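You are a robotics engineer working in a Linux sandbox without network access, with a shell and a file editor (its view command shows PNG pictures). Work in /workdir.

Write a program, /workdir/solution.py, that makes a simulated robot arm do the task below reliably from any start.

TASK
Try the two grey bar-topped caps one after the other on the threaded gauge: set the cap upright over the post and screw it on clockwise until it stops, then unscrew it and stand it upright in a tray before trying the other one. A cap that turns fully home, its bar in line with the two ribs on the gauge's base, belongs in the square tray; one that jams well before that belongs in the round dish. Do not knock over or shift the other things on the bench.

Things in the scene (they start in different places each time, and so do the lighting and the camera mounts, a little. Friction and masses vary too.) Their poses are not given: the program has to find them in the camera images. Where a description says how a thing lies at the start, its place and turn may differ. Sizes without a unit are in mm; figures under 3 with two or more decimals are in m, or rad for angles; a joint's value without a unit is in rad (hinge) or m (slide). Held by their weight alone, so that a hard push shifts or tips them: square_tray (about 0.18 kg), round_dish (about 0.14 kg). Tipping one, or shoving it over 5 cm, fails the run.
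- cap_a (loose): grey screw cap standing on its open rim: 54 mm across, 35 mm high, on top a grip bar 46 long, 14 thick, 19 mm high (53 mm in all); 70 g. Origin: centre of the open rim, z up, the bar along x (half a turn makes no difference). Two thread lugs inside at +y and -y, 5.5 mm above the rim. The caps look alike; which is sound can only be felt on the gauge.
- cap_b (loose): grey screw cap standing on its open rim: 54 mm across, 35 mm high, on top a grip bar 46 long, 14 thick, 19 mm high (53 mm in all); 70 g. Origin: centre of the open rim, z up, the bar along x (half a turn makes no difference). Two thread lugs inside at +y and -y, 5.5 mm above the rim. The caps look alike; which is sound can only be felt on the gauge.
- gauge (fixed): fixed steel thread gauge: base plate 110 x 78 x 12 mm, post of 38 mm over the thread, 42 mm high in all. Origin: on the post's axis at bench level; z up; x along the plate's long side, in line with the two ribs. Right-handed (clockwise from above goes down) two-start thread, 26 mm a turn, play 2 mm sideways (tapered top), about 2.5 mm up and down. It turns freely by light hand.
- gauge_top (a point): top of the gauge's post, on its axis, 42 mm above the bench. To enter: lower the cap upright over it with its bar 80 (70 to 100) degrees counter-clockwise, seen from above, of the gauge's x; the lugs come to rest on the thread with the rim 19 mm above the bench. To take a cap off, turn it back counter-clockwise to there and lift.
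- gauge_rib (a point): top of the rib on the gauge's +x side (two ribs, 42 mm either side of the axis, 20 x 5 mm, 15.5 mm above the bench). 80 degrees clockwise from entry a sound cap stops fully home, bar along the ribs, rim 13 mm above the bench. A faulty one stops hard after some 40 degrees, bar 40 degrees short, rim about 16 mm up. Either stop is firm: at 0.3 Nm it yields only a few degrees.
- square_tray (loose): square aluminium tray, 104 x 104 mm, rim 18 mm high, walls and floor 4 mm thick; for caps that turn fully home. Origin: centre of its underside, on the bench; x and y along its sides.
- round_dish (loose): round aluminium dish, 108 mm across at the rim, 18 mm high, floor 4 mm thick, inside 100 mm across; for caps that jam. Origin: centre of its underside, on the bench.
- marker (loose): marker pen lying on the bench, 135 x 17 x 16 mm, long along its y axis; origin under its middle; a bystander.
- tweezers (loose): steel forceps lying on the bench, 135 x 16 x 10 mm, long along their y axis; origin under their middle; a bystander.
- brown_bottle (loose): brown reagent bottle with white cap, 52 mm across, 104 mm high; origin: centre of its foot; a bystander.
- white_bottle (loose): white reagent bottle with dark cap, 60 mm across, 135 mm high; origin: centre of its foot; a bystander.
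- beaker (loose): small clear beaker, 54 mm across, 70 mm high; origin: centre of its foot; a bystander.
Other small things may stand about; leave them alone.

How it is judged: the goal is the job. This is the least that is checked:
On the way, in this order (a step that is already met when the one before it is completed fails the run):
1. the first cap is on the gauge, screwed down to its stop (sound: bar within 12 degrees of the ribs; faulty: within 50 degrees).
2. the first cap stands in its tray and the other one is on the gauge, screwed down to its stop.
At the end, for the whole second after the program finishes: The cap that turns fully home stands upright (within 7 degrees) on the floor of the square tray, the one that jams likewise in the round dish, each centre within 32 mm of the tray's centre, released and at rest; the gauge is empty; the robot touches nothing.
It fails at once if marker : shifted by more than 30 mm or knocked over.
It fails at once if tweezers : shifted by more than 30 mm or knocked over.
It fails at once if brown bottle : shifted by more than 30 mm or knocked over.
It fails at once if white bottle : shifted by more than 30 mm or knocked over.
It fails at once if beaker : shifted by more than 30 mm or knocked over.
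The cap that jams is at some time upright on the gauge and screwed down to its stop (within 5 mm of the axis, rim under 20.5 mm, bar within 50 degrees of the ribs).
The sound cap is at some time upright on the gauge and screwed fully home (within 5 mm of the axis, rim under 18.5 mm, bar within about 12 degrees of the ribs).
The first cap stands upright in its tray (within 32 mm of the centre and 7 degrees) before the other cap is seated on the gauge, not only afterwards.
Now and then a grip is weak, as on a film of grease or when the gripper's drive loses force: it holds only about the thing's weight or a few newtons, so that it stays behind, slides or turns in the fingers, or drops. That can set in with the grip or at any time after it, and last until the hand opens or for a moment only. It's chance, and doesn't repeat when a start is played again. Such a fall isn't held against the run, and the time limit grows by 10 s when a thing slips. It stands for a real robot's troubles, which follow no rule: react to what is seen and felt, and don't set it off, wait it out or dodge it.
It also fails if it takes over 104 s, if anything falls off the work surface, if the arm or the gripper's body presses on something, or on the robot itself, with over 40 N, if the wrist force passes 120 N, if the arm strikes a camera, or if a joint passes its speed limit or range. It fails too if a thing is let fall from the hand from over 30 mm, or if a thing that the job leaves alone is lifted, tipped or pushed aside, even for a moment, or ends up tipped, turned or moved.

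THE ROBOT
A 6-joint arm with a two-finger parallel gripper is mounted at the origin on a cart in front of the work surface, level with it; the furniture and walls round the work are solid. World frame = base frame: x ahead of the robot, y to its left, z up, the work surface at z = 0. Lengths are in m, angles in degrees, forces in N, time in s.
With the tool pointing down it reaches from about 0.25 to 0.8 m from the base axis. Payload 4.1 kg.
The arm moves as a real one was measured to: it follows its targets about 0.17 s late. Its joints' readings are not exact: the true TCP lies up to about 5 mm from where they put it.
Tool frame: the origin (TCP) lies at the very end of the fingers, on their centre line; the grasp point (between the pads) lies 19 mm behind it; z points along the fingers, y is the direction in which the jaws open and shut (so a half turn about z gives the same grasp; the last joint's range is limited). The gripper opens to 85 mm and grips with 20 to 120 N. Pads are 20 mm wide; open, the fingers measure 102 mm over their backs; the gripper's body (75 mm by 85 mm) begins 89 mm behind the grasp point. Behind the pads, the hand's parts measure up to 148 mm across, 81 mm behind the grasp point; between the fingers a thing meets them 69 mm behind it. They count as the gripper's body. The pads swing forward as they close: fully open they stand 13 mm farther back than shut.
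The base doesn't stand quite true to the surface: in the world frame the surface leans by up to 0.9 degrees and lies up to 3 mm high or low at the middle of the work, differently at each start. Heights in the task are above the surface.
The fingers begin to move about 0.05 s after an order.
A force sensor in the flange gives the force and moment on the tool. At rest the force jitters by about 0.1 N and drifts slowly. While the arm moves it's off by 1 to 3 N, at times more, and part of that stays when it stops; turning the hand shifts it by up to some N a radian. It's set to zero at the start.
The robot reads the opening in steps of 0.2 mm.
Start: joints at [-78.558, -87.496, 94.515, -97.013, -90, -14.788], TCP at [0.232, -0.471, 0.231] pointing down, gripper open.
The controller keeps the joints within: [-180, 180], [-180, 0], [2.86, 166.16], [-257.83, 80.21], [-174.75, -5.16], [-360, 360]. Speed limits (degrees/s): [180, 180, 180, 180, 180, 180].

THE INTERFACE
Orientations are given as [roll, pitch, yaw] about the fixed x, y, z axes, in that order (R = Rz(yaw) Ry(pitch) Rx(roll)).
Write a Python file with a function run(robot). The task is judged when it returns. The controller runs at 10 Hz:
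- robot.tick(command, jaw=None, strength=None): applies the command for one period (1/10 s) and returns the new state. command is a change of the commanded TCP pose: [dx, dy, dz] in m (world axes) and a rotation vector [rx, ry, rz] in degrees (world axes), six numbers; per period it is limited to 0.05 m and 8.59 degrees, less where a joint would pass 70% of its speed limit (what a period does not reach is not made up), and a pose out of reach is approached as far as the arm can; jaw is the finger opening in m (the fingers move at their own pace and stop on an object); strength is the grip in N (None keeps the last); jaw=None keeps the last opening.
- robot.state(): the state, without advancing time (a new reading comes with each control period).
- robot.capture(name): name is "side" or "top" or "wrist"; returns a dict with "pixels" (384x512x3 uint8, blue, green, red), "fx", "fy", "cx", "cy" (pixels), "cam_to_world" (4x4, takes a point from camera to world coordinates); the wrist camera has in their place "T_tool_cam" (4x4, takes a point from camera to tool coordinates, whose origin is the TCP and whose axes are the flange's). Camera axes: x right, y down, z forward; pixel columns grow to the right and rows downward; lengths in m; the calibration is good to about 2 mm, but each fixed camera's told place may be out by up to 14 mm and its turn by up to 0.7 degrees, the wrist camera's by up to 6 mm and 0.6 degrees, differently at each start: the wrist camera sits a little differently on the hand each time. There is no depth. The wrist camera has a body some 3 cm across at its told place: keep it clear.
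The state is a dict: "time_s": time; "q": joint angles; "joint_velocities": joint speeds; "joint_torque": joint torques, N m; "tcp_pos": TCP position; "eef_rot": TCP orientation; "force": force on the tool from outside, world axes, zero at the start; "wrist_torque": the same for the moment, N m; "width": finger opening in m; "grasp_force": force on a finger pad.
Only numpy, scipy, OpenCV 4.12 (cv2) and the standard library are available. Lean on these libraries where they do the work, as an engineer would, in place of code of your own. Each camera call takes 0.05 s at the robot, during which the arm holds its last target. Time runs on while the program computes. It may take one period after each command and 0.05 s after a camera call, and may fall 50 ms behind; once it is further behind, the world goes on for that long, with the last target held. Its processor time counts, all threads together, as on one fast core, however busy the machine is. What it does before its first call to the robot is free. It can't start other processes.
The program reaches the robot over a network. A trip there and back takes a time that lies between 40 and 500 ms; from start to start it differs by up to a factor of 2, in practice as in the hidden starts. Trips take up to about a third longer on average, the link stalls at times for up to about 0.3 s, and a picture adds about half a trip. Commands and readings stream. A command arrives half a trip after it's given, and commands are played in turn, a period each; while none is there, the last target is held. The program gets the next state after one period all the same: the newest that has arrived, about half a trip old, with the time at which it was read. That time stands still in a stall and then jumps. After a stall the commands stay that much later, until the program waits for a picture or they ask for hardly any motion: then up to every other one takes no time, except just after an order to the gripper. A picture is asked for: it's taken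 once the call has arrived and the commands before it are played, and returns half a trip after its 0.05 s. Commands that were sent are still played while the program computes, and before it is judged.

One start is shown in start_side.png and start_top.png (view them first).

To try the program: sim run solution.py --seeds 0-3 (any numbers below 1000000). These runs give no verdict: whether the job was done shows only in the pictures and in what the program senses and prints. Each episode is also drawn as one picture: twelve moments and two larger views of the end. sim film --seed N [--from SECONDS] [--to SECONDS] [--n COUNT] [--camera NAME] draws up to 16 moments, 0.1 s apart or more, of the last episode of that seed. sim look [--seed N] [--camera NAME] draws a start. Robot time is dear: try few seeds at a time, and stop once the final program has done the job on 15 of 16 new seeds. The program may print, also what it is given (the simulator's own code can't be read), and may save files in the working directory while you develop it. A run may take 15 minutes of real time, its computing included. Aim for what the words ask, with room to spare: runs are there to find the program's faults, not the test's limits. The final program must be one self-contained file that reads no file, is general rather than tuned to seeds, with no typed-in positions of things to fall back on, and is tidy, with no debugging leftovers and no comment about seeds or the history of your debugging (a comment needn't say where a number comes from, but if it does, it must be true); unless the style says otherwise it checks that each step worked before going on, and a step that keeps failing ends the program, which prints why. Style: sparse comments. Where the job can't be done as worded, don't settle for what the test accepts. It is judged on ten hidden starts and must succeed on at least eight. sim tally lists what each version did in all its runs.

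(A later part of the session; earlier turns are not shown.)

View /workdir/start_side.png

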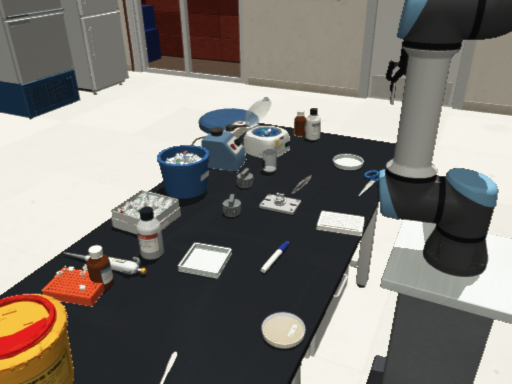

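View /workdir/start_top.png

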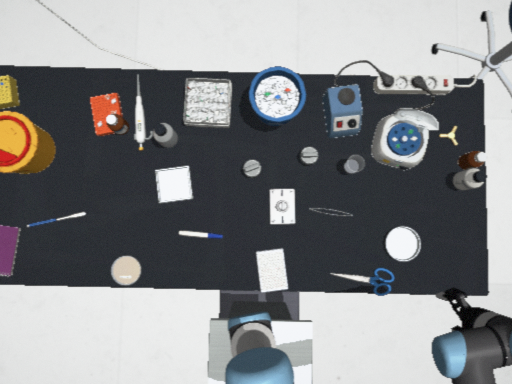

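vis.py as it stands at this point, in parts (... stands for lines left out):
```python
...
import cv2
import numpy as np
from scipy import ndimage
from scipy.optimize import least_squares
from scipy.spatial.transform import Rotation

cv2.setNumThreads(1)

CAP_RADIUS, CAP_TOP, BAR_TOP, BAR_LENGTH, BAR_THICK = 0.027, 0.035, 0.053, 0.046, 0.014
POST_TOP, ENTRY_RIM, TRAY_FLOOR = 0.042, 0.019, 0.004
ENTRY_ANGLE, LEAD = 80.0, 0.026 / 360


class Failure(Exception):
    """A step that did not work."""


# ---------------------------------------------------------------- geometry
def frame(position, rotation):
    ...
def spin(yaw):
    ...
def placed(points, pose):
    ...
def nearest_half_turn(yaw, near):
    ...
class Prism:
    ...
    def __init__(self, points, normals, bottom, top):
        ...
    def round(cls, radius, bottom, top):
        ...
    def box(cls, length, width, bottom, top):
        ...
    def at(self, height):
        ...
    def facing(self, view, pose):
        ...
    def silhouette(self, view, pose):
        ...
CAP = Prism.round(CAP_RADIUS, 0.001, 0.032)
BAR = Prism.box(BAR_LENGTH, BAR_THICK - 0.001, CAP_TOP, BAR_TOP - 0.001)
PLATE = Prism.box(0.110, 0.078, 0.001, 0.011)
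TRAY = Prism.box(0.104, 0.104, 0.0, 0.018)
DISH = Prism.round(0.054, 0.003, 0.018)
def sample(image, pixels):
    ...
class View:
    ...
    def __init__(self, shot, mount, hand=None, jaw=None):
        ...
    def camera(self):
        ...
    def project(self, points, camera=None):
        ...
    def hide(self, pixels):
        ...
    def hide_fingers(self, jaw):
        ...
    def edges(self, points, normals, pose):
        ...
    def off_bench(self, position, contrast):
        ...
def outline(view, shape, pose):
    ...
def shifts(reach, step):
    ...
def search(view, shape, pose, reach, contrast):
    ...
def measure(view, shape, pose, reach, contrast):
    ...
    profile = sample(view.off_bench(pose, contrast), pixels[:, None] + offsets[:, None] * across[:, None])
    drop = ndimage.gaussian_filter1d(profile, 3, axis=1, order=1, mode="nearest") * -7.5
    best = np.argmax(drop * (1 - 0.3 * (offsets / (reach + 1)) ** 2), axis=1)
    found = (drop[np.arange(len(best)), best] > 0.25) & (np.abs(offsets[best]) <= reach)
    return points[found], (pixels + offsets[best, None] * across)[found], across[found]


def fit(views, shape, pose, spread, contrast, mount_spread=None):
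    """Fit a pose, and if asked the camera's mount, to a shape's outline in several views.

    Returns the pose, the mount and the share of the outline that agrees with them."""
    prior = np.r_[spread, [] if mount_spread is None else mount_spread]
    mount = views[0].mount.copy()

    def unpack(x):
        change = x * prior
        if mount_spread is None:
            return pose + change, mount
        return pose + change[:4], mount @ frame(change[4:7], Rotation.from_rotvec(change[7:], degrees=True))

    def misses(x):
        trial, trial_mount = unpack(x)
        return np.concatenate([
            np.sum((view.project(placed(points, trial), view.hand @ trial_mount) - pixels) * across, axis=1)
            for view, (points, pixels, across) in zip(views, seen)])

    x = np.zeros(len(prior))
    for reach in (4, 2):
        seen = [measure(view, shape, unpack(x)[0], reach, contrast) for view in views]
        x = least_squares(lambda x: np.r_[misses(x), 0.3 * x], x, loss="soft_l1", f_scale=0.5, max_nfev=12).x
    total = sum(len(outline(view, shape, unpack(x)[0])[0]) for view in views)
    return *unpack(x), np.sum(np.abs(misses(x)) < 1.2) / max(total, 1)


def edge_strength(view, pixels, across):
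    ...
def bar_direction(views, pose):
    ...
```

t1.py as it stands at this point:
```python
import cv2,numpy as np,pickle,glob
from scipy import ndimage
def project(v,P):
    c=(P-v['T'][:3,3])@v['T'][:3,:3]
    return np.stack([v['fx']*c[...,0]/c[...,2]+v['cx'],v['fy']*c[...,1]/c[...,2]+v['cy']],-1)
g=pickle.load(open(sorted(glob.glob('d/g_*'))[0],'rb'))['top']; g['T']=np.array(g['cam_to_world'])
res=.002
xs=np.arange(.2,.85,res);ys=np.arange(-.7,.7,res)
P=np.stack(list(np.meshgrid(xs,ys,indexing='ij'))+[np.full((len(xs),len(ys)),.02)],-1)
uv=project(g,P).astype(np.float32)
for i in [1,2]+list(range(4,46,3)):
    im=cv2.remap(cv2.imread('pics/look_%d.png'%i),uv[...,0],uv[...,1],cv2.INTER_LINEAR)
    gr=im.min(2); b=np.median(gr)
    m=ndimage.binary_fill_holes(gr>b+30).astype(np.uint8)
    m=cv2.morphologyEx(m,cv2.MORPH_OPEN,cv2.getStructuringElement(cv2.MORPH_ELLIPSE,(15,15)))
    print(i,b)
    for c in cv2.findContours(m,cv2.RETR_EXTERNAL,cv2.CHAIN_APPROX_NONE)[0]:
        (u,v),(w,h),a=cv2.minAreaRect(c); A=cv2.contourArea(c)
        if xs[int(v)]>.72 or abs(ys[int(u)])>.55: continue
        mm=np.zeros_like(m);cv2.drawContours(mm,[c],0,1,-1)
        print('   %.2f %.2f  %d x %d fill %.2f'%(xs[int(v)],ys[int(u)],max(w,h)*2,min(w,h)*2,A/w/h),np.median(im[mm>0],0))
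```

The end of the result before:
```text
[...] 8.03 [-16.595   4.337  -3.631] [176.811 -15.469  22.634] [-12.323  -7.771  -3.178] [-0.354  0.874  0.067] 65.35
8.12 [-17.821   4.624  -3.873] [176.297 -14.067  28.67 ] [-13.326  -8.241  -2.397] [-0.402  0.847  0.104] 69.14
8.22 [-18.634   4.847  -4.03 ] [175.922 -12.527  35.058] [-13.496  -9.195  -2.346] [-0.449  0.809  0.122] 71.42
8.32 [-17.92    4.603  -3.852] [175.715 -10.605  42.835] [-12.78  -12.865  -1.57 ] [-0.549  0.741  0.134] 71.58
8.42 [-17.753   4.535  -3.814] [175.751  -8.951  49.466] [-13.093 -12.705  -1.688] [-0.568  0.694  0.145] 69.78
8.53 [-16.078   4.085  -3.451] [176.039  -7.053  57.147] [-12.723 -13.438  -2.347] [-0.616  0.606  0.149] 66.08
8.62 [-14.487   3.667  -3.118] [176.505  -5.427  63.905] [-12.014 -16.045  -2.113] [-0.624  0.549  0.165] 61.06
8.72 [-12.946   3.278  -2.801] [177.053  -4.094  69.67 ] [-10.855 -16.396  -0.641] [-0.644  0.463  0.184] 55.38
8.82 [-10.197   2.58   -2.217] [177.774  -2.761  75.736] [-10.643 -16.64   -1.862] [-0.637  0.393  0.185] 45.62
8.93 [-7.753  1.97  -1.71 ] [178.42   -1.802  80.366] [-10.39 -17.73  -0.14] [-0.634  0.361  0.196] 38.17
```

```bash
cd /workdir; python3 - <<'E'
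s=open('vis.py').read()
s=s.replace('''ENTRY_ANGLE, LEAD = 80.0, 0.026 / 360
''','''ENTRY_ANGLE, JAM_ANGLE, LEAD = 85.0, 40.0, 0.026 / 360

GRIP_HEIGHT = CAP_TOP + 0.004  # fingertips above the rim
GRIP_FORCE, JAW_OPEN, JAW_WIDE = 50.0, 0.038, 0.085
CLEAR_HEIGHT = 0.165  # above the bottles
LOW_CARRY = POST_TOP + 0.012
TOUCH_FORCE, STOP_TORQUE = 3.0, 0.12
CAP_CONTRAST, METAL_CONTRAST = 12, 40
ATTEMPTS = 5
''').replace("POST_TOP, ENTRY_RIM, TRAY_FLOOR = 0.042, 0.019, 0.004","POST_TOP, HOME_RIM, TRAY_FLOOR = 0.042, 0.013, 0.004")
s=s.replace('''    prior = np.r_[spread, [] if mount_spread is None else mount_spread]
''','''    # The last unknown is how many pixels too far out the edges of a bright thing are found.
    prior = np.r_[spread, [] if mount_spread is None else mount_spread, 0.1]
''').replace("change[7:], degrees","change[7:10], degrees").replace("        return np.concatenate([\n            np.sum((view.pro","        return x[-1] * prior[-1] + np.concatenate([\n            np.sum((view.pro")
s=s.replace('''    return *unpack(x), np.sum(np.abs(misses(x)) < 1.2) / max(total, 1)''','''    return (*unpack(x), np.sum(np.abs(misses(x)) < 1.2) / max(total, 1))''')
open('vis.py','w').write(s)
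E
cat > rest.py <<'E'


def match_cap(view, pose, reach):
    """Find an upright cap on any background; returns its pose and how clearly it is seen."""
    points = CAP.silhouette(view, pose)
    _, across = view.edges(points, CAP.normals, pose)
    moves = shifts(reach, 0.001)
    scores = edge_strength(view, view.project(placed(points, pose) + moves[:, None]), across).mean(axis=1)
    found = pose + np.r_[moves[np.argmax(scores)], 0]
    found[3], bar = bar_direction([view], found)
    return found, min(scores.max(), bar)


class Plan:
    """A view laid out flat over the part of the bench that the arm can reach."""
    CELL = 0.002
    CORNER = np.array([0.22, -0.66])

    def __init__(self, view):
        self.view = view
        xy = self.CORNER + self.CELL * np.moveaxis(np.mgrid[:310, :660], 0, -1)
        pixels = view.project(np.dstack([xy, np.full(xy.shape[:2], 0.02)]))
        shown = sample(view.clear, pixels) > 0.5
        colour = sample(view.colour, pixels).astype(np.float32)
        colour = (colour - np.median(colour[shown][::7], axis=0)) * shown[..., None]
        self.whiteness, self.brightness = colour.min(axis=2), colour.max(axis=2)

    def cell(self, xy):
        return np.round((xy - self.CORNER) / self.CELL).astype(int)

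    def blobs(self, mask):
        """Centre, length, width, yaw and share of the bounding box filled, for each blob."""
        for contour in cv2.findContours(mask, cv2.RETR_LIST, cv2.CHAIN_APPROX_NONE)[0]:
            centre, (a, b), angle = cv2.minAreaRect(contour[..., ::-1].copy())
            if min(a, b) > 0:
                yield (self.CORNER + self.CELL * np.array(centre), self.CELL * max(a, b), self.CELL * min(a, b),
                       nearest_half_turn(angle + 90 * (b > a), 0), cv2.contourArea(contour) / (a * b), contour)

    def metal_parts(self):
        """Rough poses of the gauge, the square tray and the round dish."""
        disc = cv2.getStructuringElement(cv2.MORPH_ELLIPSE, (15, 15))
        blobs = [blob for level in (25, 50, 90) for blob in self.blobs(
            cv2.morphologyEx((self.whiteness > level).astype(np.uint8), cv2.MORPH_CLOSE, np.ones((2, 2))))]
        blobs += [blob for level in (25, 50, 90) for blob in self.blobs(
            cv2.morphologyEx((self.whiteness > level).astype(np.uint8), cv2.MORPH_OPEN, disc))]
        poses = []
        for name, wanted in (("gauge", (0.110, 0.079, 0.95)), ("square tray", (0.107, 0.106, 0.95)),
                             ("round dish", (0.108, 0.108, 0.785))):
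            costs = [np.abs(np.subtract((b[1], b[2], b[4]), wanted)) @ (1, 1, 0.15) for b in blobs]
            if not costs or min(costs) > 0.02:
                raise Failure(f"the {name} is not to be seen")
            best = blobs[np.argmin(costs)]
            poses.append(np.r_[best[0], 0, best[3]])
        return poses

    def cap_like(self):
        """Rough poses of things the size of a cap, the likeliest first."""
        spots = []
        for level in (30, 12):
            mask = cv2.morphologyEx((self.whiteness > level).astype(np.uint8), cv2.MORPH_CLOSE, np.ones((3, 3)))
            depth = cv2.distanceTransform(mask, cv2.DIST_L2, 5) * self.CELL
            peaks = (depth == cv2.dilate(depth, np.ones((15, 15)))) & (depth > 0.017) & (depth < 0.036)
            for xy in self.CORNER + self.CELL * np.argwhere(peaks):
                if np.hypot(*xy) < 0.8 and all(np.hypot(*(xy - other)) > 0.025 for other in spots):
                    spots.append(xy)
        ranked = []
        for xy in spots:
            pose, score = search(self.view, CAP, np.r_[xy, 0, 0], 0.008, 2 * CAP_CONTRAST)
            if score > 0.4:
                pose[3], bar = bar_direction([self.view], pose)
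                ranked.append((score + bar, pose))
        return [pose for _, pose in sorted(ranked, key=lambda item: -item[0])]

    def clearance(self, low_things):
        """Distance to anything that may be tall: all but the given (pose, radius) and slim things lying flat."""
        mask = (self.brightness > 25).astype(np.uint8)
        for pose, radius in low_things:
            cv2.circle(mask, self.cell(pose[:2])[::-1].tolist(), int(radius / self.CELL), 0, -1)
        mask = cv2.morphologyEx(mask, cv2.MORPH_OPEN, np.ones((4, 4)))
        for _, length, width, _, _, contour in list(self.blobs(mask)):
            if width < 0.012 or (width < 0.026 and length > 0.08):
                cv2.drawContours(mask, [contour], 0, 0, -1)
        return cv2.distanceTransform(1 - mask, cv2.DIST_L2, 5) * self.CELL


# --------------------------------------------------------------------- arm

def attitude(target):
    return Rotation.from_euler("ZXY", [target[3], 180, target[4]], degrees=True)


class Arm:
    """Moves the hand through targets (x, y, z, yaw, tilt) and keeps watch on the grip."""

    def __init__(self, robot):
        self.robot, self.state = robot, robot.state()
        self.target = np.r_[self.state["tcp_pos"], self.state["eef_rot"][2], 0.0]
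        self.held_width = None
        self.mount = None

    @property
    def position(self):
        return np.array(self.state["tcp_pos"])

    @property
    def yaw(self):
        return self.target[3] + (self.state["eef_rot"][2] - self.target[3] + 180) % 360 - 180

    @property
    def lift(self):
        return self.state["force"][2]

    def step(self, target, jaw=None):
        turn = (attitude(target) * attitude(self.target).inv()).as_rotvec(degrees=True)
        self.state = self.robot.tick(np.r_[target[:3] - self.target[:3], turn].tolist(), jaw, GRIP_FORCE)
        self.target = np.array(target)
        if self.held_width is not None and abs(self.state["width"] - self.held_width) > 0.002:
            self.held_width = None
            raise Failure("the cap slipped in the fingers")

    def goal(self, xy=None, z=None, yaw=None, tilt=0.0):
        return np.r_[self.target[:2] if xy is None else xy[:2], self.target[2] if z is None else z,
                     self.target[3] if yaw is None else yaw, tilt]

    def move(self, *goals, speed=0.35, jaw=None):
        """Go through the goals with smoothed starts, corners and stops."""
        path = [self.target]
        for goal in goals:
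            change = goal - path[-1]
            seconds = np.hypot(np.linalg.norm(change[:3]) / speed, np.linalg.norm(change[3:]) / 78)
            path += list(np.linspace(path[-1], goal, int(np.ceil(seconds * 10)) + 1)[1:])
        for target in ndimage.uniform_filter1d(np.array(path + [path[-1]]), 3, axis=0, mode="nearest")[1:]:
            self.step(target, jaw)

    def settle(self, tolerance=0.0005):
        for _ in range(15):
            self.step(self.target)
            if (np.linalg.norm(self.position - self.target[:3]) < tolerance
                    and abs(self.yaw - self.target[3]) < 400 * tolerance):
                return

    def slide(self, z, speed, limit, rest=None, arrive=True):
        """Move straight up or down; on meeting a force, go back to where it was met and return True."""
        rest = self.lift if rest is None else rest
        sense = np.sign(z - self.target[2])
        heights = np.linspace(self.target[2], z, int(np.ceil(abs(z - self.target[2]) / speed * 10)) + 1)[1:]
        for height in np.r_[heights, [z] * (12 if arrive else 0)]:
            before = self.position[2]
            self.step(self.goal(z=height))
            if sense * (rest - self.lift) > limit:
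                self.step(self.goal(z=(before + self.position[2]) / 2))
                return True
            if arrive and abs(self.position[2] - z) < 0.0005:
                break
        return False

    def set_jaw(self, opening):
        """Order the fingers and wait until they have come to rest."""
        self.held_width = None
        widths = [self.state["width"]]
        for _ in range(20):
            self.step(self.target, opening)
            widths.append(self.state["width"])
            started = abs(widths[-1] - widths[0]) > 0.003
            if abs(widths[-1] - opening) < 0.003 or (started and np.ptp(widths[-3:]) < 0.0005):
                break
        return widths[-1]

    def look(self):
        self.settle(0.002)
        shot = self.robot.capture("wrist")
        self.state = self.robot.state()
        if self.mount is None:
            self.mount = np.array(shot["T_tool_cam"])
        hand = frame(self.position, Rotation.from_euler("xyz", self.state["eef_rot"], degrees=True))
        return View(shot, self.mount, hand, self.state["width"])


# --------------------------------------------------------------------- job

def thread_rim(angle):
    """Height of the rim when the lugs rest on the thread with the bar this far short of the ribs."""
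    return HOME_RIM + LEAD * angle


class Job:
    def __init__(self, robot):
        self.arm = Arm(robot)
        shot = robot.capture("top")
        self.plan = Plan(View(shot, np.array(shot["cam_to_world"])))
        self.gauge, tray, dish = self.plan.metal_parts()
        self.trays = {"sound": (TRAY, tray), "faulty": (DISH, dish)}
        self.candidates = self.plan.cap_like()
        self.clearance = self.plan.clearance([(self.gauge, 0.075), (tray, 0.08), (dish, 0.063)])
        self.top_error = np.zeros(4)
        self.sorted = {}
        self.on_gauge = False
        self.grip_height = GRIP_HEIGHT

    def measure_gauge(self):
        """Locate the gauge from several sides, which also calibrates the wrist camera."""
        arm, pose, views = self.arm, self.gauge, []
        for yaw, tilt, distance in ((-70, 0, 0.17), (-10, 18, 0.14), (50, -15, 0.14), (110, 0, 0.09)):
            goal = arm.goal(yaw=yaw, tilt=tilt)
            goal[:3] = pose[:3] + [0, 0, 0.02] - attitude(goal).apply([0, 0, distance])
            arm.move(*([] if views else [arm.goal(goal[:2] - 0.3 * (goal - arm.target)[:2], yaw=yaw)]), goal)
            views.append(arm.look())
            if len(views) == 1:
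                pose, _ = search(views[0], PLATE, pose, 0.04, METAL_CONTRAST)
                pose, _, _ = fit(views, PLATE, pose, (0.01, 0.01, 0.003, 5), METAL_CONTRAST)
                pose, _, _ = fit(views, PLATE, pose, (0.01, 0.01, 0.003, 5), METAL_CONTRAST)
                first = pose
        pose, mount, agreement = fit(views, PLATE, first, (0.01, 0.01, 0.003, 2), METAL_CONTRAST,
                                     [0.002] * 3 + [0.15] * 3, reaches=(12, 4, 2))
        if agreement < 0.7:
            raise Failure("the views of the gauge do not agree")
        arm.mount[:] = mount
        self.top_error = np.r_[(pose - self.gauge)[:3], 0]
        self.gauge = pose
        print("DBG gauge", pose, agreement, self.top_error)

    def travel(self, xy, z, yaw, jaw=None):
        """Take the empty hand over the bottles to a place."""
        arm = self.arm
        height = max(z, CLEAR_HEIGHT)
        rise = [arm.goal(z=height)] if arm.target[2] < CLEAR_HEIGHT else []
        arm.move(*rise, arm.goal(xy, height, yaw), arm.goal(xy, z, yaw), jaw=jaw)

    def carry(self, pose, yaw):
        """Bring the held cap over a place, low if nothing tall is near the way."""
        arm = self.arm
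        way = np.linspace(arm.target[:2], pose[:2], 50) - self.top_error[:2]
        cells = np.clip(self.plan.cell(way), 0, np.array(self.clearance.shape) - 1)
        low = self.gauge[2] + LOW_CARRY + self.grip_height
        height = low if self.clearance[tuple(cells.T)].min() > 0.05 else CLEAR_HEIGHT + self.grip_height
        print("DBG carry", height, self.clearance[tuple(cells.T)].min())
        arm.move(arm.goal(z=height), arm.goal(pose, height, yaw), arm.goal(pose, low, yaw), speed=0.3)

    def grip_yaw(self, cap):
        return nearest_half_turn(cap[3], self.gauge[3] + ENTRY_ANGLE / 2)

    def inspect(self, rough):
        """Look at a thing on the bench from two sides; returns its pose if it is an upright cap."""
        arm = self.arm
        across = nearest_half_turn(rough[3] + 90, self.grip_yaw(rough) + np.sign(arm.target[3] - self.grip_yaw(rough)))
        self.travel(rough, CLEAR_HEIGHT, across, JAW_OPEN)
        views = [arm.look()]
        pose, score = search(views[0], CAP, rough, 0.02, CAP_CONTRAST)
        pose[3], bar = bar_direction(views, pose)
        print("DBG inspect", pose, score, bar)
        if score < 0.5 or bar < 0.25:
            return None
        arm.move(arm.goal(pose, pose[2] + 0.09, self.grip_yaw(pose)))
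        views.append(arm.look())
        pose, _, agreement = fit(views, CAP, pose, (0.01, 0.01, 0.002, 1e-3), CAP_CONTRAST, reaches=(5, 3, 2))
        pose[3], bar = bar_direction(views, pose)
        print("DBG inspect2", pose, agreement, bar)
        return pose if agreement > 0.6 and bar > 0.25 else None

    def next_cap(self):
        while self.candidates:
            rough = self.candidates.pop(0)
            cap = self.inspect(rough + self.top_error)
            if cap is not None:
                return cap
        raise Failure("no further cap was found on the bench")

    def pick(self, cap):
        arm = self.arm
        self.grip_height = GRIP_HEIGHT
        arm.move(arm.goal(cap, cap[2] + BAR_TOP + 0.012, self.grip_yaw(cap)), jaw=JAW_OPEN)
        arm.settle(0.003)
        if arm.slide(cap[2] + GRIP_HEIGHT, 0.04, 2 * TOUCH_FORCE):
            if arm.target[2] > cap[2] + BAR_TOP - 0.008:
                raise Failure("the fingers landed on something")
            arm.move(arm.goal(z=arm.target[2] + 0.002))
            self.grip_height = arm.target[2] - cap[2]
        width = arm.set_jaw(0.0)
        if abs(width - BAR_THICK) > 0.003:
            raise Failure(f"the fingers closed to {width * 1000:.0f} mm, not on the bar")
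        arm.held_width = width

    def enter(self):
        """Lower the held cap over the post until its lugs rest on the thread."""
        arm = self.arm
        self.carry(self.gauge, self.gauge[3] + ENTRY_ANGLE)
        arm.look()
        base, rest = self.gauge[2] + self.grip_height, arm.lift
        seat = base + thread_rim(ENTRY_ANGLE)
        touched = (arm.slide(base + POST_TOP - 0.006, 0.02, 3 * TOUCH_FORCE, rest, arrive=False)
                   or arm.slide(seat + 0.004, 0.03, 3 * TOUCH_FORCE, rest, arrive=False)
                   or arm.slide(seat - 0.006, 0.005, TOUCH_FORCE, rest))
        print("DBG enter", touched, arm.target[2] - seat)
        if arm.target[2] > seat + 0.008:
            raise Failure("the cap did not go over the post")
        self.on_gauge = True
        if not touched:
            raise Failure("the cap's lugs were not felt on the thread")
        self.grip_height += arm.target[2] - seat
        return rest

    def turn(self, degrees, rest):
        """One period along the thread, giving way to any push or pull."""
        arm = self.arm
        load = arm.lift - rest
        give = np.clip(0.00002 * (load - np.clip(load, -2, 2)), -0.0003, 0.0003)
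        arm.step(arm.goal(z=arm.target[2] + LEAD * degrees + give, yaw=arm.target[3] + degrees))

    def screw(self, rest):
        """Turn clockwise until a stop is felt; returns the verdict."""
        arm = self.arm
        arm.move(arm.goal(z=arm.target[2] + 0.0007))
        arm.settle()
        history = [(arm.yaw, arm.state["wrist_torque"][2])]
        while arm.target[3] - self.gauge[3] > -18:
            angle = arm.target[3] - self.gauge[3]
            self.turn(-1.0 if abs(angle - JAM_ANGLE) < 10 or angle < 8 else -3.0, rest)
            # The torque reading drifts as the hand turns, so it is compared with one a little way back.
            earlier = [torque for yaw, torque in history if yaw > arm.yaw + 5] or [history[0][1]]
            history.append((arm.yaw, arm.state["wrist_torque"][2]))
            if history[-1][1] - earlier[-1] > STOP_TORQUE:
                break
        else:
            raise Failure("no stop was felt")
        for _ in range(5):
            self.turn(0.0, rest)
        angle, torque = arm.yaw - self.gauge[3], arm.state["wrist_torque"][2] - earlier[-1]
        print(f"stop felt {angle:.0f} degrees short of the ribs, at {torque:.2f} Nm")
        if torque < STOP_TORQUE or angle > JAM_ANGLE + 10:
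            raise Failure("the cap caught, but not at a stop")
        return "sound" if angle < JAM_ANGLE / 3 else "faulty"

    def unscrew(self, rest):
        arm = self.arm
        entry = self.gauge[3] + ENTRY_ANGLE
        while abs(entry - arm.target[3]) > 0.01:
            self.turn(np.clip(entry - arm.target[3], -5, 5), rest)
        arm.settle(0.003)
        if (arm.slide(arm.target[2] + 0.006, 0.015, 3 * TOUCH_FORCE, rest, arrive=False)
                or arm.slide(self.gauge[2] + self.grip_height + LOW_CARRY, 0.05, 3 * TOUCH_FORCE, rest, arrive=False)):
            raise Failure("the cap did not come off the thread")
        self.on_gauge = False

    def set_down(self, floor):
        """Lower the held cap until it stands, and let go."""
        arm = self.arm
        stand = floor + self.grip_height
        rest = arm.lift
        touched = (arm.slide(stand + 0.022, 0.12, 2 * TOUCH_FORCE, rest, arrive=False)
                   or arm.slide(stand + 0.005, 0.04, 2 * TOUCH_FORCE, rest, arrive=False)
                   or arm.slide(stand - 0.008, 0.008, TOUCH_FORCE, rest))
        print("DBG set_down", touched, arm.target[2] - stand)
        arm.settle()
        arm.set_jaw(JAW_OPEN)

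    def deliver(self, verdict):
        arm = self.arm
        shape, tray = self.trays[verdict]
        tray = tray + self.top_error
        self.carry(tray, arm.target[3])
        view = arm.look()
        held = np.r_[arm.position - [0, 0, self.grip_height], 0]
        view.hide(view.project(placed(1.15 * np.r_[CAP.at(-0.003), CAP.at(CAP_TOP)], held)))
        tray, _ = search(view, shape, tray, 0.02, METAL_CONTRAST)
        tray, _, agreement = fit([view], shape, tray, (0.005, 0.005, 0.0005, 3), METAL_CONTRAST)
        print("DBG tray", tray, tray - self.trays[verdict][1] - self.top_error, agreement)
        arm.move(arm.goal(tray))
        self.set_down(tray[2] + TRAY_FLOOR)
        expected = np.r_[tray[:2], arm.target[2] - self.grip_height, 0]
        arm.move(arm.goal(z=arm.target[2] + 0.08))
        cap, clarity = match_cap(arm.look(), expected, 0.01)
        print("DBG placed", cap - expected, arm.yaw, clarity)

    def sort(self, cap):
        self.pick(cap)
        rest = self.enter()
        verdict = self.screw(rest)
        self.unscrew(rest)
        self.deliver(verdict)
        print(verdict, self.arm.state["time_s"])


def run(robot):
    np.set_printoptions(precision=4, suppress=True)
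    try:
        job = Job(robot)
        job.measure_gauge()
        for _ in range(2):
            job.sort(job.next_cap())
    except Failure as failure:
        print(f"stopped: {failure}")
E
sed -i 's/def fit(views, shape, pose, spread, contrast, mount_spread=None):/def fit(views, shape, pose, spread, contrast, mount_spread=None, reaches=(4, 2)):/; s/for reach in (4, 2):/for reach in reaches:/' vis.py
cat vis.py rest.py > solution.py
cat > rec.txt <<'E'

import pickle as _p
_run=run
class _R:
    def __init__(s,r): s.r=r; s.log=[]; s.shots=[]
    def tick(s,c,jaw=None,strength=None):
        st=s.r.tick(c,jaw,strength); s.log.append((c,jaw,st)); return st
    def state(s): return s.r.state()
    def capture(s,n):
        v=s.r.capture(n); s.shots.append((n,v,s.r.state())); return v
def run(robot):
    r=_R(robot)
    try: _run(r)
    finally:
        name='d/r_%d.pkl'%r.shots[0][1]['pixels'].astype(np.int64).sum()
        _p.dump((r.log,r.shots),open(name,'wb')); print(name)
E
cat > t3.py <<'E'
from solution import *
import pickle,glob,time
g=pickle.load(open(sorted(glob.glob('d/g_*'))[0],'rb'))['top']
out=[]
for i in [1,2]+list(range(4,46)):
    g['pixels']=cv2.imread('pics/look_%d.png'%i); t=time.time()
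    v=View(g,np.array(g['cam_to_world'])); p=Plan(v); m=p.metal_parts(); t1=time.time(); c=p.cap_like(); t2=time.time()
    cl=p.clearance([(m[0],.075),(m[1],.08),(m[2],.063)]+[(x,.036) for x in c[:2]])
    print(i,len(c),'%.2f %.2f'%(t1-t,t2-t1),end=' | ')
    im=np.clip(p.brightness+50,0,255).astype(np.uint8); im=cv2.cvtColor(im,cv2.COLOR_GRAY2BGR); im[cl==0,0]=0
    for k,x in zip('GSD',m): cv2.putText(im,k,p.cell(x[:2])[::-1].tolist(),0,1,(0,0,255),2)
    for k,x in enumerate(c):
        cv2.putText(im,str(k),(p.cell(x[:2])[::-1]+12).tolist(),0,.9,(0,255,0) if k<2 else (255,100,0),2)
    for x in c[:2]+m[:1]:
        d=spin(x[3])[:2,0]*.04; cv2.line(im,p.cell(x[:2]-d)[::-1].tolist(),p.cell(x[:2]+d)[::-1].tolist(),(255,0,255),1)
    out.append(cv2.resize(im[:,60:600],None,fx=.6,fy=.6,interpolation=cv2.INTER_AREA))
out+=[out[0]*0]*4
cv2.imwrite('m.png',np.vstack([np.hstack(out[i:i+6]) for i in range(0,48,6)]))
E
python3 t3.py
```

View /workdir/m.png

```text
1 8 0.07 0.17 | 2 9 0.05 0.12 | 4 8 0.05 0.10 | 5 9 0.05 0.09 | 6 9 0.05 0.09 | 7 6 0.05 0.09 | 8 6 0.05 0.06 | 9 9 0.05 0.09 | 10 8 0.05 0.11 | 11 9 0.05 0.11 | 12 9 0.05 0.09 | 13 7 0.05 0.12 | 14 9 0.05 0.13 | 15 10 0.05 0.11 | 16 7 0.05 0.08 | 17 7 0.05 0.11 | 18 7 0.05 0.07 | 19 7 0.05 0.08 | 20 8 0.05 0.08 | 21 8 0.05 0.09 | 22 6 0.05 0.07 | 23 11 0.05 0.11 | 24 10 0.05 0.14 | 25 5 0.05 0.08 | 26 8 0.05 0.11 | 27 10 0.05 0.10 | 28 5 0.05 0.08 | 29 5 0.05 0.06 | 30 9 0.05 0.08 | 31 9 0.05 0.11 | 32 7 0.05 0.08 | 33 9 0.05 0.09 | 34 11 0.05 0.10 | 35 11 0.05 0.13 | 36 9 0.05 0.10 | 37 9 0.05 0.09 | 38 10 0.05 0.10 | 39 9 0.05 0.09 | 40 9 0.05 0.13 | 41 8 0.05 0.09 | 42 10 0.05 0.10 | 43 9 0.05 0.10 | 44 8 0.05 0.08 | 45 8 0.05 0.09 |
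```

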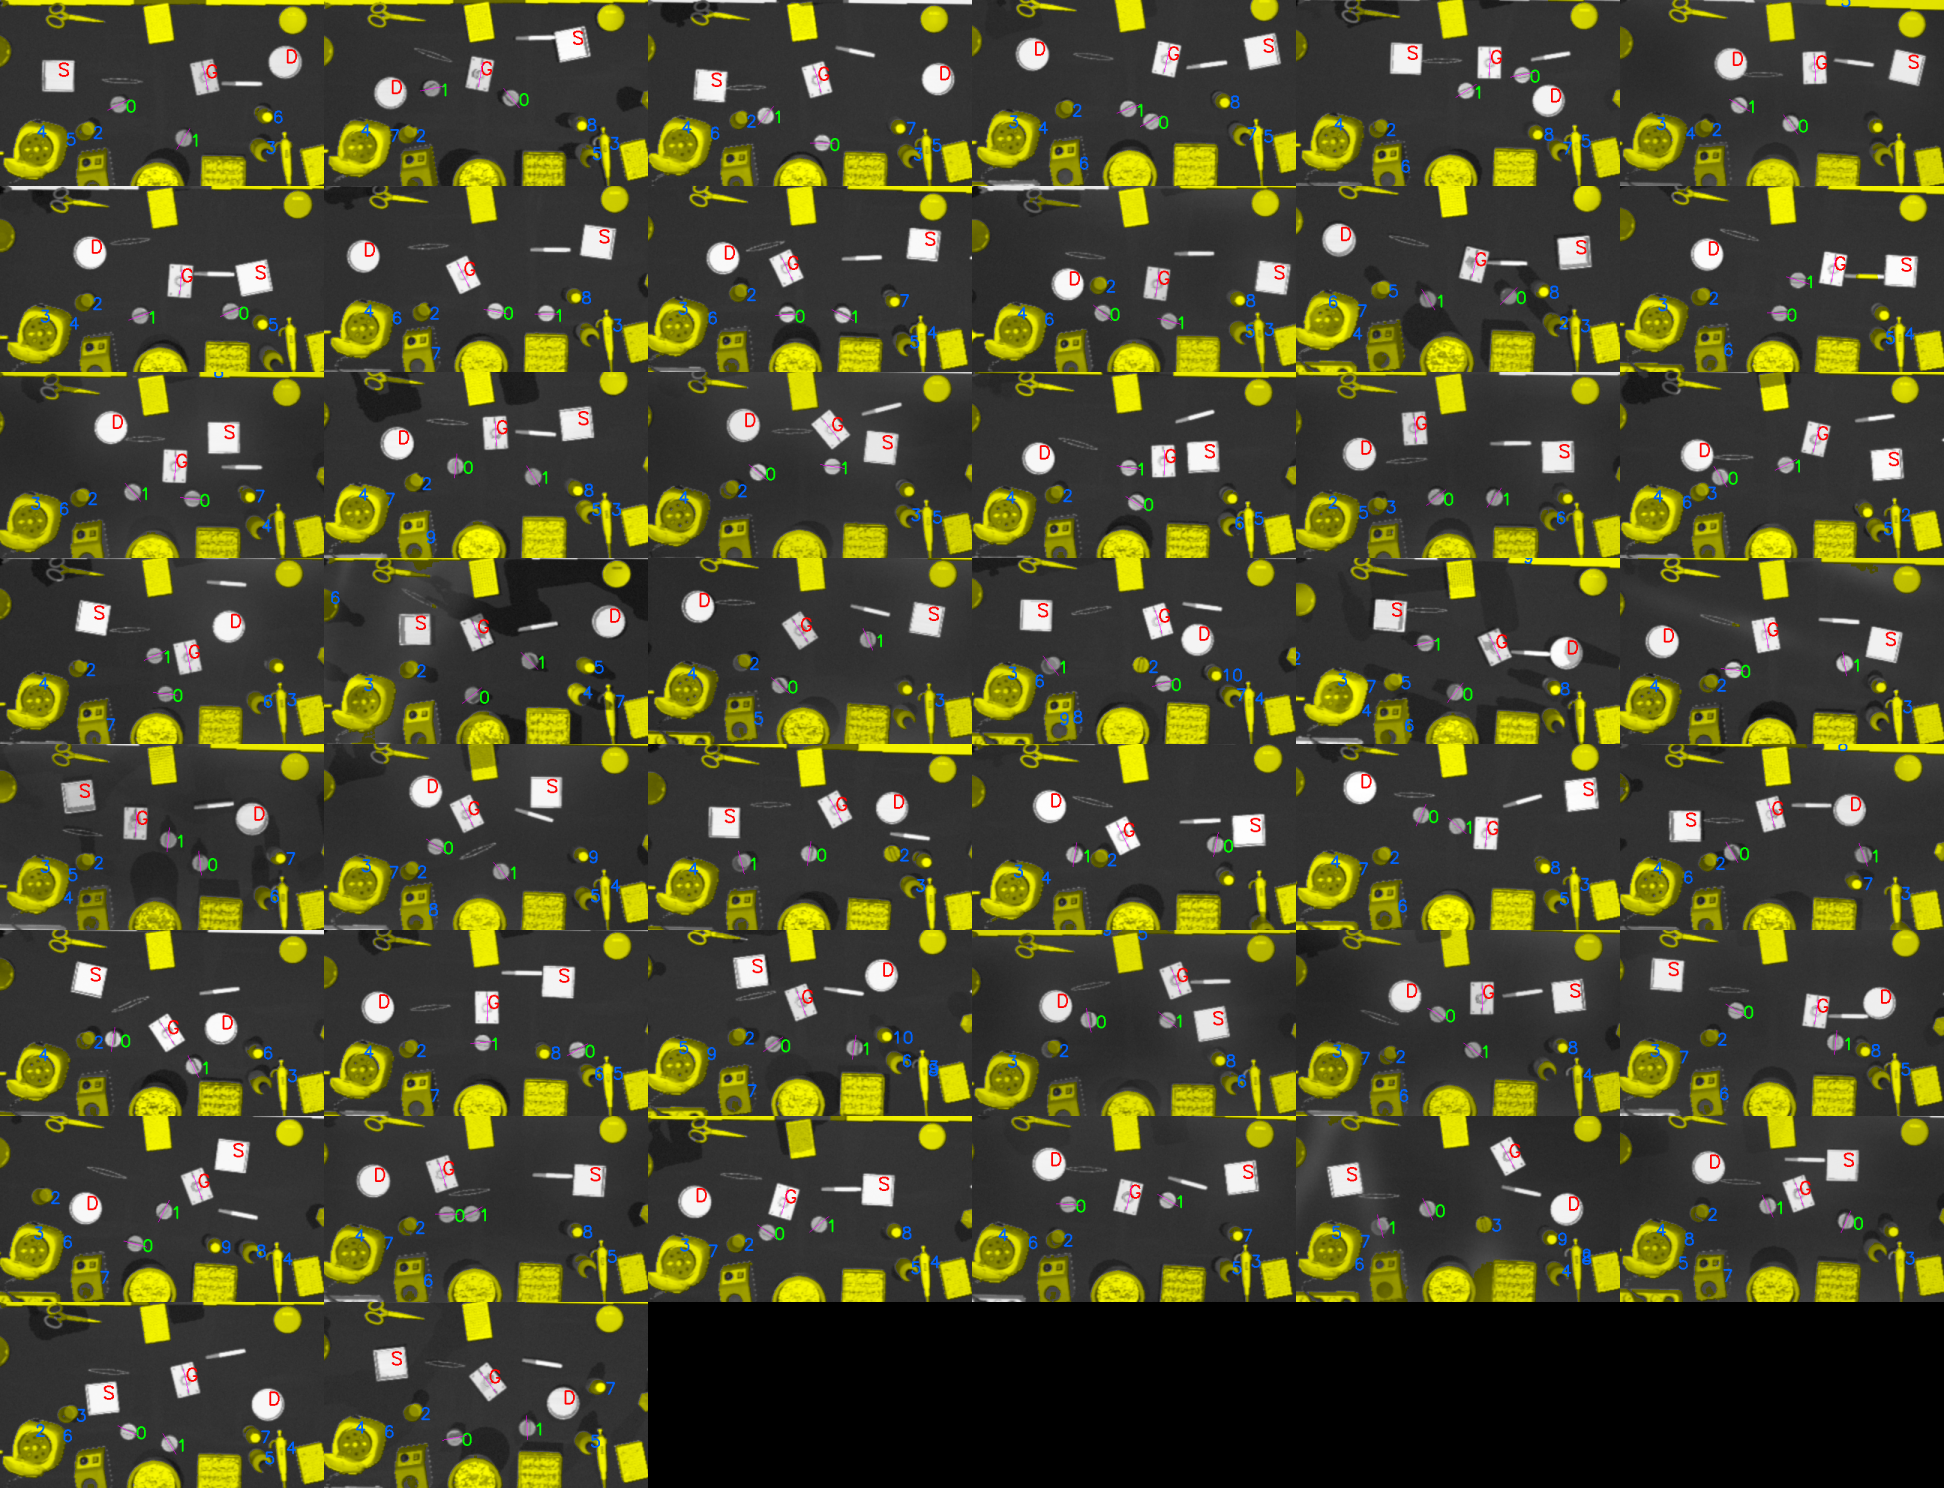

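```bash
cd /workdir; python3 - <<'E'
s=open('rest.py').read()
s=s.replace('''        self.clearance = self.plan.clearance([(self.gauge, 0.075), (tray, 0.08), (dish, 0.063)])
''','''        self.low_things = [(self.gauge, 0.075), (tray, 0.08), (dish, 0.063)]
''')
s=s.replace('''            if cap is not None:
                return cap
''','''            if cap is not None:
                self.low_things.append((rough, 0.04))
                self.clearance = self.plan.clearance(self.low_things)
                return cap
''')
a=s.index('    def carry(');b=s.index('    def grip_yaw')
s=s[:a]+'''    def low_route(self, start, end):
        """A point to pass through that keeps a low carry clear of tall things, or None."""
        aside = np.array([start[1] - end[1], end[0] - start[0]]) / max(np.linalg.norm(end - start), 1e-6)
        for swerve in (0, 0.04, -0.04, 0.08, -0.08, 0.12, -0.12):
            via = (start + end) / 2 + swerve * aside
            way = np.r_[np.linspace(start, via, 30), np.linspace(via, end, 30)] - self.top_error[:2]
            room = ndimage.map_coordinates(self.clearance, self.plan.cell(way).T, order=0)
            if np.hypot(*via) > 0.33 and room.min() > np.clip(min(room[0], room[-1]) - 0.003, 0.042, 0.06):
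                return via
        return None

    def carry(self, pose, yaw):
        """Bring the held cap over a place: low if there is a free way, else over the bottles."""
        arm = self.arm
        low = self.gauge[2] + LOW_CARRY + self.grip_height
        via = self.low_route(arm.target[:2], pose[:2])
        height = low if via is not None else CLEAR_HEIGHT + self.grip_height
        print("DBG carry", height, via)
        detour = [] if via is None else [arm.goal(via, height, (arm.target[3] + yaw) / 2)]
        if arm.target[2] < height - 0.005:
            arm.move(arm.goal(z=height), speed=0.2)
        arm.move(*detour, arm.goal(pose, height, yaw), arm.goal(pose, low, yaw), speed=0.25)

'''+s[b:]
open('rest.py','w').write(s)
E
cat vis.py rest.py > solution.py; cat solution.py rec.txt > dev.py; sim run dev.py --seeds 0
```

```text
seed 0: stopped at 3.07 s: the program stopped with an error, or used up its computing time (3.07 s, 0.17 s of it while the program computed)
  peaks (forces smoothed over 0.04 s; joint_speed as a share of its limit): {'wrist_N': 2.14, 'joint_speed': 0.28}
  printed:
    Traceback (most recent call last):
      File "/workdir/dev.py", line 664, in run
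        try: _run(r)
             ~~~~^^^
      File "/workdir/dev.py", line 647, in run
        job.measure_gauge()
        ~~~~~~~~~~~~~~~~~^^
      File "/workdir/dev.py", line 455, in measure_gauge
        pose, _, _ = fit(views, PLATE, pose, (0.01, 0.01, 0.003, 5), METAL_CONTRAST)
                     ~~~^^^^^^^^^^^^^^^^^^^^^^^^^^^^^^^^^^^^^^^^^^^^^^^^^^^^^^^^^^^^
      File "/workdir/dev.py", line 219, in fit
        seen = [measure(view, shape, unpack(x)[0], reach, contrast) for view in views]
                                     ~~~~~~^^^
      File "/workdir/dev.py", line 208, in unpack
        return pose + change, mount
               ~~~~~^~~~~~~~
    ValueError: operands could not be broadcast together with shapes (4,) (5,) 
    d/r_81059443.pkl
seed 0 drawn, picture: /workdir/pics/film_5_0.png
1 run
```

```bash
cd /workdir; sed -i 's/return pose + change, mount$/return pose + change[:4], mount/' vis.py; cat vis.py rest.py > solution.py; cat solution.py rec.txt > dev.py; sim run dev.py --seeds 0
```

```text
seed 0: ran (9.4 s, 0.23 s of it while the program computed)
  peaks (forces smoothed over 0.04 s; joint_speed as a share of its limit): {'wrist_N': 2.13, 'joint_speed': 0.45}
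  printed:
    stopped: the views of the gauge do not agree
    d/r_81059443.pkl
seed 0 drawn, picture: /workdir/pics/film_6_0.png
1 run
```

```bash
cd /workdir; cat > lib.py <<'E'
import pickle,glob,os,sys
from solution import *
np.set_printoptions(precision=4,suppress=True,linewidth=170)
def load(f):
    log,shots=pickle.load(open(f,'rb')); W=[s for s in shots if s[0]=='wrist']
    mount=np.array(W[0][1]['T_tool_cam'])
    V=[View(v,mount,frame(s['tcp_pos'],Rotation.from_euler('xyz',s['eef_rot'],degrees=True)),s['width']) for _,v,s in W]
    for v,w in zip(V,W): v.s=w[2]
    return log,shots,V,mount
def sheet(V,name='m.png',n=4):
    ims=[]
    for v in V:
        im=v.colour.copy(); im[cv2.morphologyEx(v.clear,cv2.MORPH_GRADIENT,np.ones((2,2)))>0]=(0,0,255); cv2.putText(im,'%.1f'%v.s['time_s'],(8,24),0,.7,(0,255,0),2); ims.append(im)
    ims+=[ims[0]*0]*(-len(ims)%n)
    cv2.imwrite(name,np.vstack([np.hstack(ims[i:i+n]) for i in range(0,len(ims),n)]))
E
cat > t4.py <<'E'
from lib import *
log,shots,V,mount=load('d/r_81059443.pkl')
g=Plan(View(shots[0][1],np.array(shots[0][1]['cam_to_world']))).metal_parts()[0]
for v in V:
    q,sc=search(v,PLATE,g,.04,40); print(q,sc,fit([v],PLATE,q,(.01,.01,.003,5),40)[::2],v.s['time_s'],np.abs(v.s['joint_velocities']).max())
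    if v is V[0]: q0=fit([v],PLATE,q,(.01,.01,.003,5),40)[0]
print(fit(V,PLATE,q0,(.01,.01,.003,2),40,[0.002] * 3 + [0.15] * 3,(12,4,2)))
sheet(V)
E
python3 t4.py
```

```text
[  0.5051   0.0712   0.     -16.6992] 0.9304134 (array([  0.5064,   0.0702,   0.0058, -15.6607]), np.float64(1.0)) 2.9917 0.40087021531377925
[  0.5031   0.0652   0.     -16.6992] 0.940054 (array([  0.5032,   0.066 ,   0.0065, -15.6076]), np.float64(1.0)) 4.65 0.17214136402898328
[  0.5031   0.0592   0.     -16.6992] 0.8606196 (array([  0.5074,   0.064 ,   0.0124, -15.878 ]), np.float64(1.0)) 6.3083 0.29455698628597665
[  0.5111   0.0612   0.     -16.6992] 0.82466865 (array([  0.5101,   0.0621,   0.0065, -15.7176]), np.float64(1.0)) 7.9667 0.37176668696548637
(array([  0.5097,   0.061 ,   0.0069, -15.742 ]), array([[ 0.    , -0.9658, -0.2594,  0.079 ],
       [ 1.    , -0.0005,  0.002 , -0.0011],
       [-0.0021, -0.2594,  0.9658, -0.189 ],
       [ 0.    ,  0.    ,  0.    ,  1.    ]]), np.float64(0.2391304347826087))
```

```bash
cd /workdir; python3 - <<'E'
s=open('vis.py').read()
s=s.replace('def fit(views, shape, pose, spread, contrast, mount_spread=None, reaches=(4, 2)):','def fit(views, shape, guesses, spread, contrast, mount_spread=None):')
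s=s.replace('''    Returns the pose, the mount''','''    There is one guess at the pose for each view. Returns the pose, the mount''')
s=s.replace("    mount = views[0].mount.copy()\n","    pose, mount = guesses[-1], views[0].mount.copy()\n")
a=s.index("    for reach in reaches:");b=s.index("    total = sum(")
s=s[:a]+'''    for reach, loss in ((4, "linear"), (3, "soft_l1"), (2, "soft_l1")):
        seen = [measure(view, shape, guess, reach, contrast) for view, guess in zip(views, guesses)]
        x = least_squares(lambda x: np.r_[misses(x), 0.3 * x], x, loss=loss, f_scale=0.5, ftol=1e-4).x
        if mount_spread is None:
            guesses = [unpack(x)[0]] * len(views)
'''+s[b:]
open('vis.py','w').write(s)
s=open('rest.py').read()
a=s.index("            if len(views) == 1:");b=s.index("        if agreement < 0.7:")
s=s[:a]+'''            pose, _ = search(views[-1], PLATE, pose, 0.016 if guesses else 0.04, METAL_CONTRAST)
            pose, _, _ = fit(views[-1:], PLATE, [pose], (0.01, 0.01, 0.005, 5), METAL_CONTRAST)
            guesses.append(pose)
        pose, mount, agreement = fit(views, PLATE, guesses, (0.01, 0.01, 0.01, 2), METAL_CONTRAST,
                                     [0.002] * 3 + [0.15] * 3)
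'''+s[b:]
s=s.replace("arm, pose, views = self.arm, self.gauge, []","arm, pose, views, guesses = self.arm, self.gauge, [], []")
s=s.replace('''        pose, _, agreement = fit(views, CAP, pose, (0.01, 0.01, 0.002, 1e-3), CAP_CONTRAST, reaches=(5, 3, 2))''','''        guesses = [pose, search(views[1], CAP, pose, 0.008, CAP_CONTRAST)[0]]
        pose, _, agreement = fit(views, CAP, guesses, (0.01, 0.01, 0.002, 1e-3), CAP_CONTRAST)''')
s=s.replace("fit([view], shape, tray,","fit([view], shape, [tray],")
open('rest.py','w').write(s)
E
cat vis.py rest.py > solution.py; cat solution.py rec.txt > dev.py
cat > t4.py <<'E'
from lib import *
import time
log,shots,V,mount=load('d/r_81059443.pkl')
g=Plan(View(shots[0][1],np.array(shots[0][1]['cam_to_world']))).metal_parts()[0]
G=[fit([v],PLATE,[search(v,PLATE,g,.04,40)[0]],(.01,.01,.005,5),40)[0] for v in V];t=time.time()
print(fit(V,PLATE,G,(.01,.01,.01,2),40,[0.002] * 3 + [0.15] * 3),time.time()-t,mount)
E
python3 t4.py && sim run dev.py --seeds 0
```

```text
(array([  0.5081,   0.0656,   0.0053, -15.6238]), array([[ 0.0022, -0.9676, -0.2526,  0.079 ],
       [ 1.    ,  0.0003,  0.0076, -0.0069],
       [-0.0072, -0.2526,  0.9675, -0.1869],
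       [ 0.    ,  0.    ,  0.    ,  1.    ]]), np.float64(1.0)) 0.04614901542663574 [[-0.0003 -0.9656 -0.2601  0.0773]
 [ 1.     -0.0002 -0.0001 -0.0037]
 [ 0.0001 -0.2601  0.9656 -0.1883]
 [ 0.      0.      0.      1.    ]]
seed 0: ran (15.91 s, 0.21 s of it while the program computed)
  peaks (forces smoothed over 0.04 s; joint_speed as a share of its limit): {'wrist_N': 4.48, 'joint_speed': 0.45}
  printed:
    DBG gauge [  0.5081   0.0656   0.0053 -15.4932] 1.0 [-0.007  -0.0056  0.0053  0.    ]
    DBG inspect [  0.565    0.2304   0.0053 123.    ] 0.9740823 0.6608449641364478
    DBG inspect2 [  0.5646   0.2313   0.0103 123.    ] 0.963963963963964 0.675577678057301
    stopped: the fingers closed to 10 mm, not on the bar
    d/r_81059443.pkl
seed 0 drawn, picture: /workdir/pics/film_7_0.png
1 run
```

```bash
cd /workdir; cat > show.py <<'E'
from lib import *
f=sys.argv[1] if sys.argv[1]!='-' else max(glob.glob('d/r_*'),key=os.path.getmtime)
log,shots,V,mount=load(f)
a,b=map(float,sys.argv[2:4])
for c,j,s in log:
    if a<=s['time_s']<=b: print('%.2f'%s['time_s'],'cmd %5.1f %5.1f'%(c[2]*1e3,c[5]),'p %.1f %.1f %.2f'%tuple(s['tcp_pos']*1e3),'yaw %.1f'%s['eef_rot'][2],'F %.1f %.1f %.1f'%tuple(s['force']),'T %.2f %.2f %.3f'%tuple(s['wrist_torque']),'w %.1f g %.1f'%(s['width']*1e3,s['grasp_force']),j)
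sheet(V)
E
python3 show.py - 13 17
```

View /workdir/m.png

```text
13.05 cmd  -3.7   0.0 p 564.6 231.3 71.16 yaw -57.0 F -1.1 0.1 0.3 T 0.01 0.03 0.009 w 38.0 g 0.0 None
13.15 cmd  -3.7   0.0 p 564.6 231.3 67.68 yaw -57.0 F -1.0 0.2 0.0 T 0.03 0.03 0.003 w 38.0 g 0.0 None
13.26 cmd  -3.7   0.0 p 564.6 231.3 63.76 yaw -57.0 F -1.7 0.0 -0.2 T 0.01 0.05 0.001 w 38.0 g 0.0 None
13.36 cmd  -3.7   0.0 p 564.6 231.3 60.25 yaw -57.0 F -1.7 0.3 0.2 T 0.01 0.04 0.006 w 38.0 g 0.0 None
13.46 cmd   0.0   0.0 p 564.6 231.3 56.79 yaw -57.0 F -2.1 0.8 0.3 T 0.03 0.04 0.017 w 38.0 g 0.0 None
13.56 cmd   0.0   0.0 p 564.6 231.3 53.21 yaw -57.0 F -1.7 0.2 -0.0 T 0.02 0.03 0.003 w 38.0 g 0.0 None
13.66 cmd   0.0   0.0 p 564.5 231.3 50.58 yaw -57.0 F -1.3 -0.3 -0.3 T -0.00 0.04 0.009 w 38.0 g 0.0 None
13.76 cmd   0.0   0.0 p 564.5 231.3 49.65 yaw -57.0 F -1.1 0.1 -0.2 T 0.01 0.02 0.004 w 38.0 g 0.0 None
13.86 cmd   0.0   0.0 p 564.6 231.3 49.38 yaw -57.0 F -1.4 0.0 0.0 T 0.02 0.03 0.007 w 38.0 g 0.0 0.0
13.97 cmd   0.0   0.0 p 564.6 231.3 49.30 yaw -57.0 F -1.5 0.2 0.2 T 0.02 0.03 0.004 w 37.4 g 0.0 0.0
14.04 cmd   0.0   0.0 p 564.6 231.3 49.27 yaw -57.0 F -1.4 0.6 0.1 T 0.02 0.04 0.013 w 27.0 g 0.0 0.0
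14.15 cmd   0.0   0.0 p 564.7 231.3 49.38 yaw -57.0 F -4.7 0.1 7.6 T -0.11 0.90 0.022 w 11.2 g 33.4 0.0
14.25 cmd   0.0   0.0 p 564.8 231.4 49.55 yaw -57.0 F -2.2 0.2 3.9 T 0.01 0.22 0.009 w 9.8 g 51.5 0.0
14.36 cmd   0.0   0.0 p 564.8 231.3 49.56 yaw -57.0 F -2.2 0.1 3.5 T 0.01 0.22 0.007 w 9.8 g 51.5 0.0
14.45 cmd   0.0   0.0 p 564.8 231.4 49.56 yaw -57.0 F -2.3 0.1 3.7 T 0.02 0.21 0.010 w 9.8 g 51.5 0.0
```

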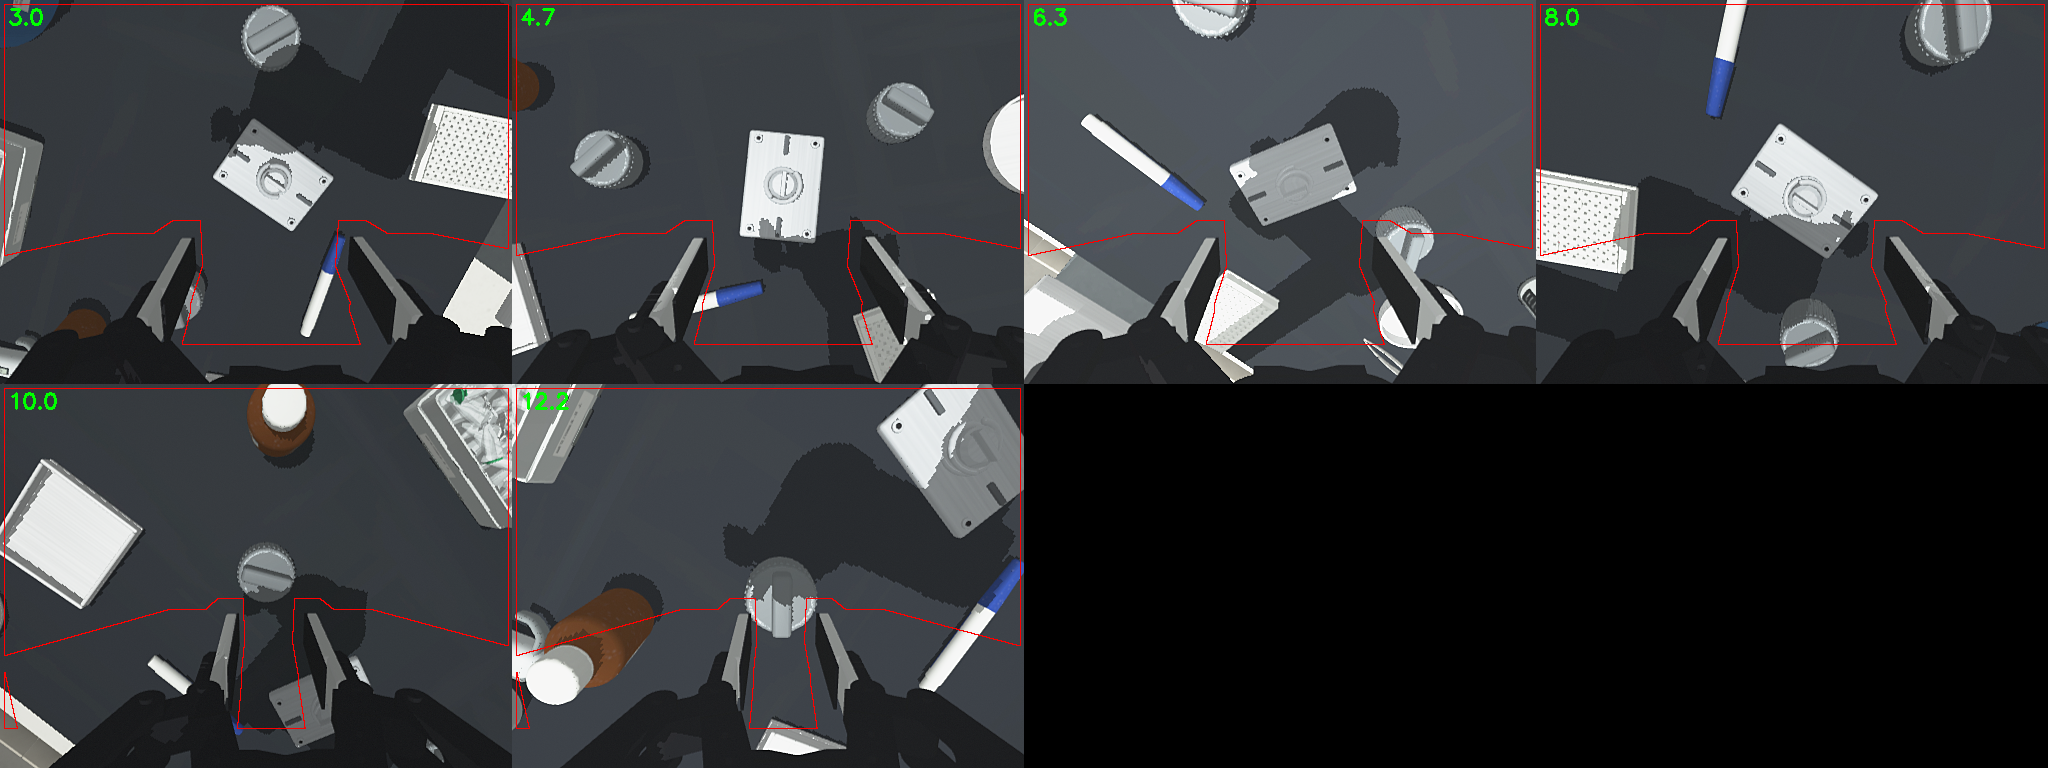

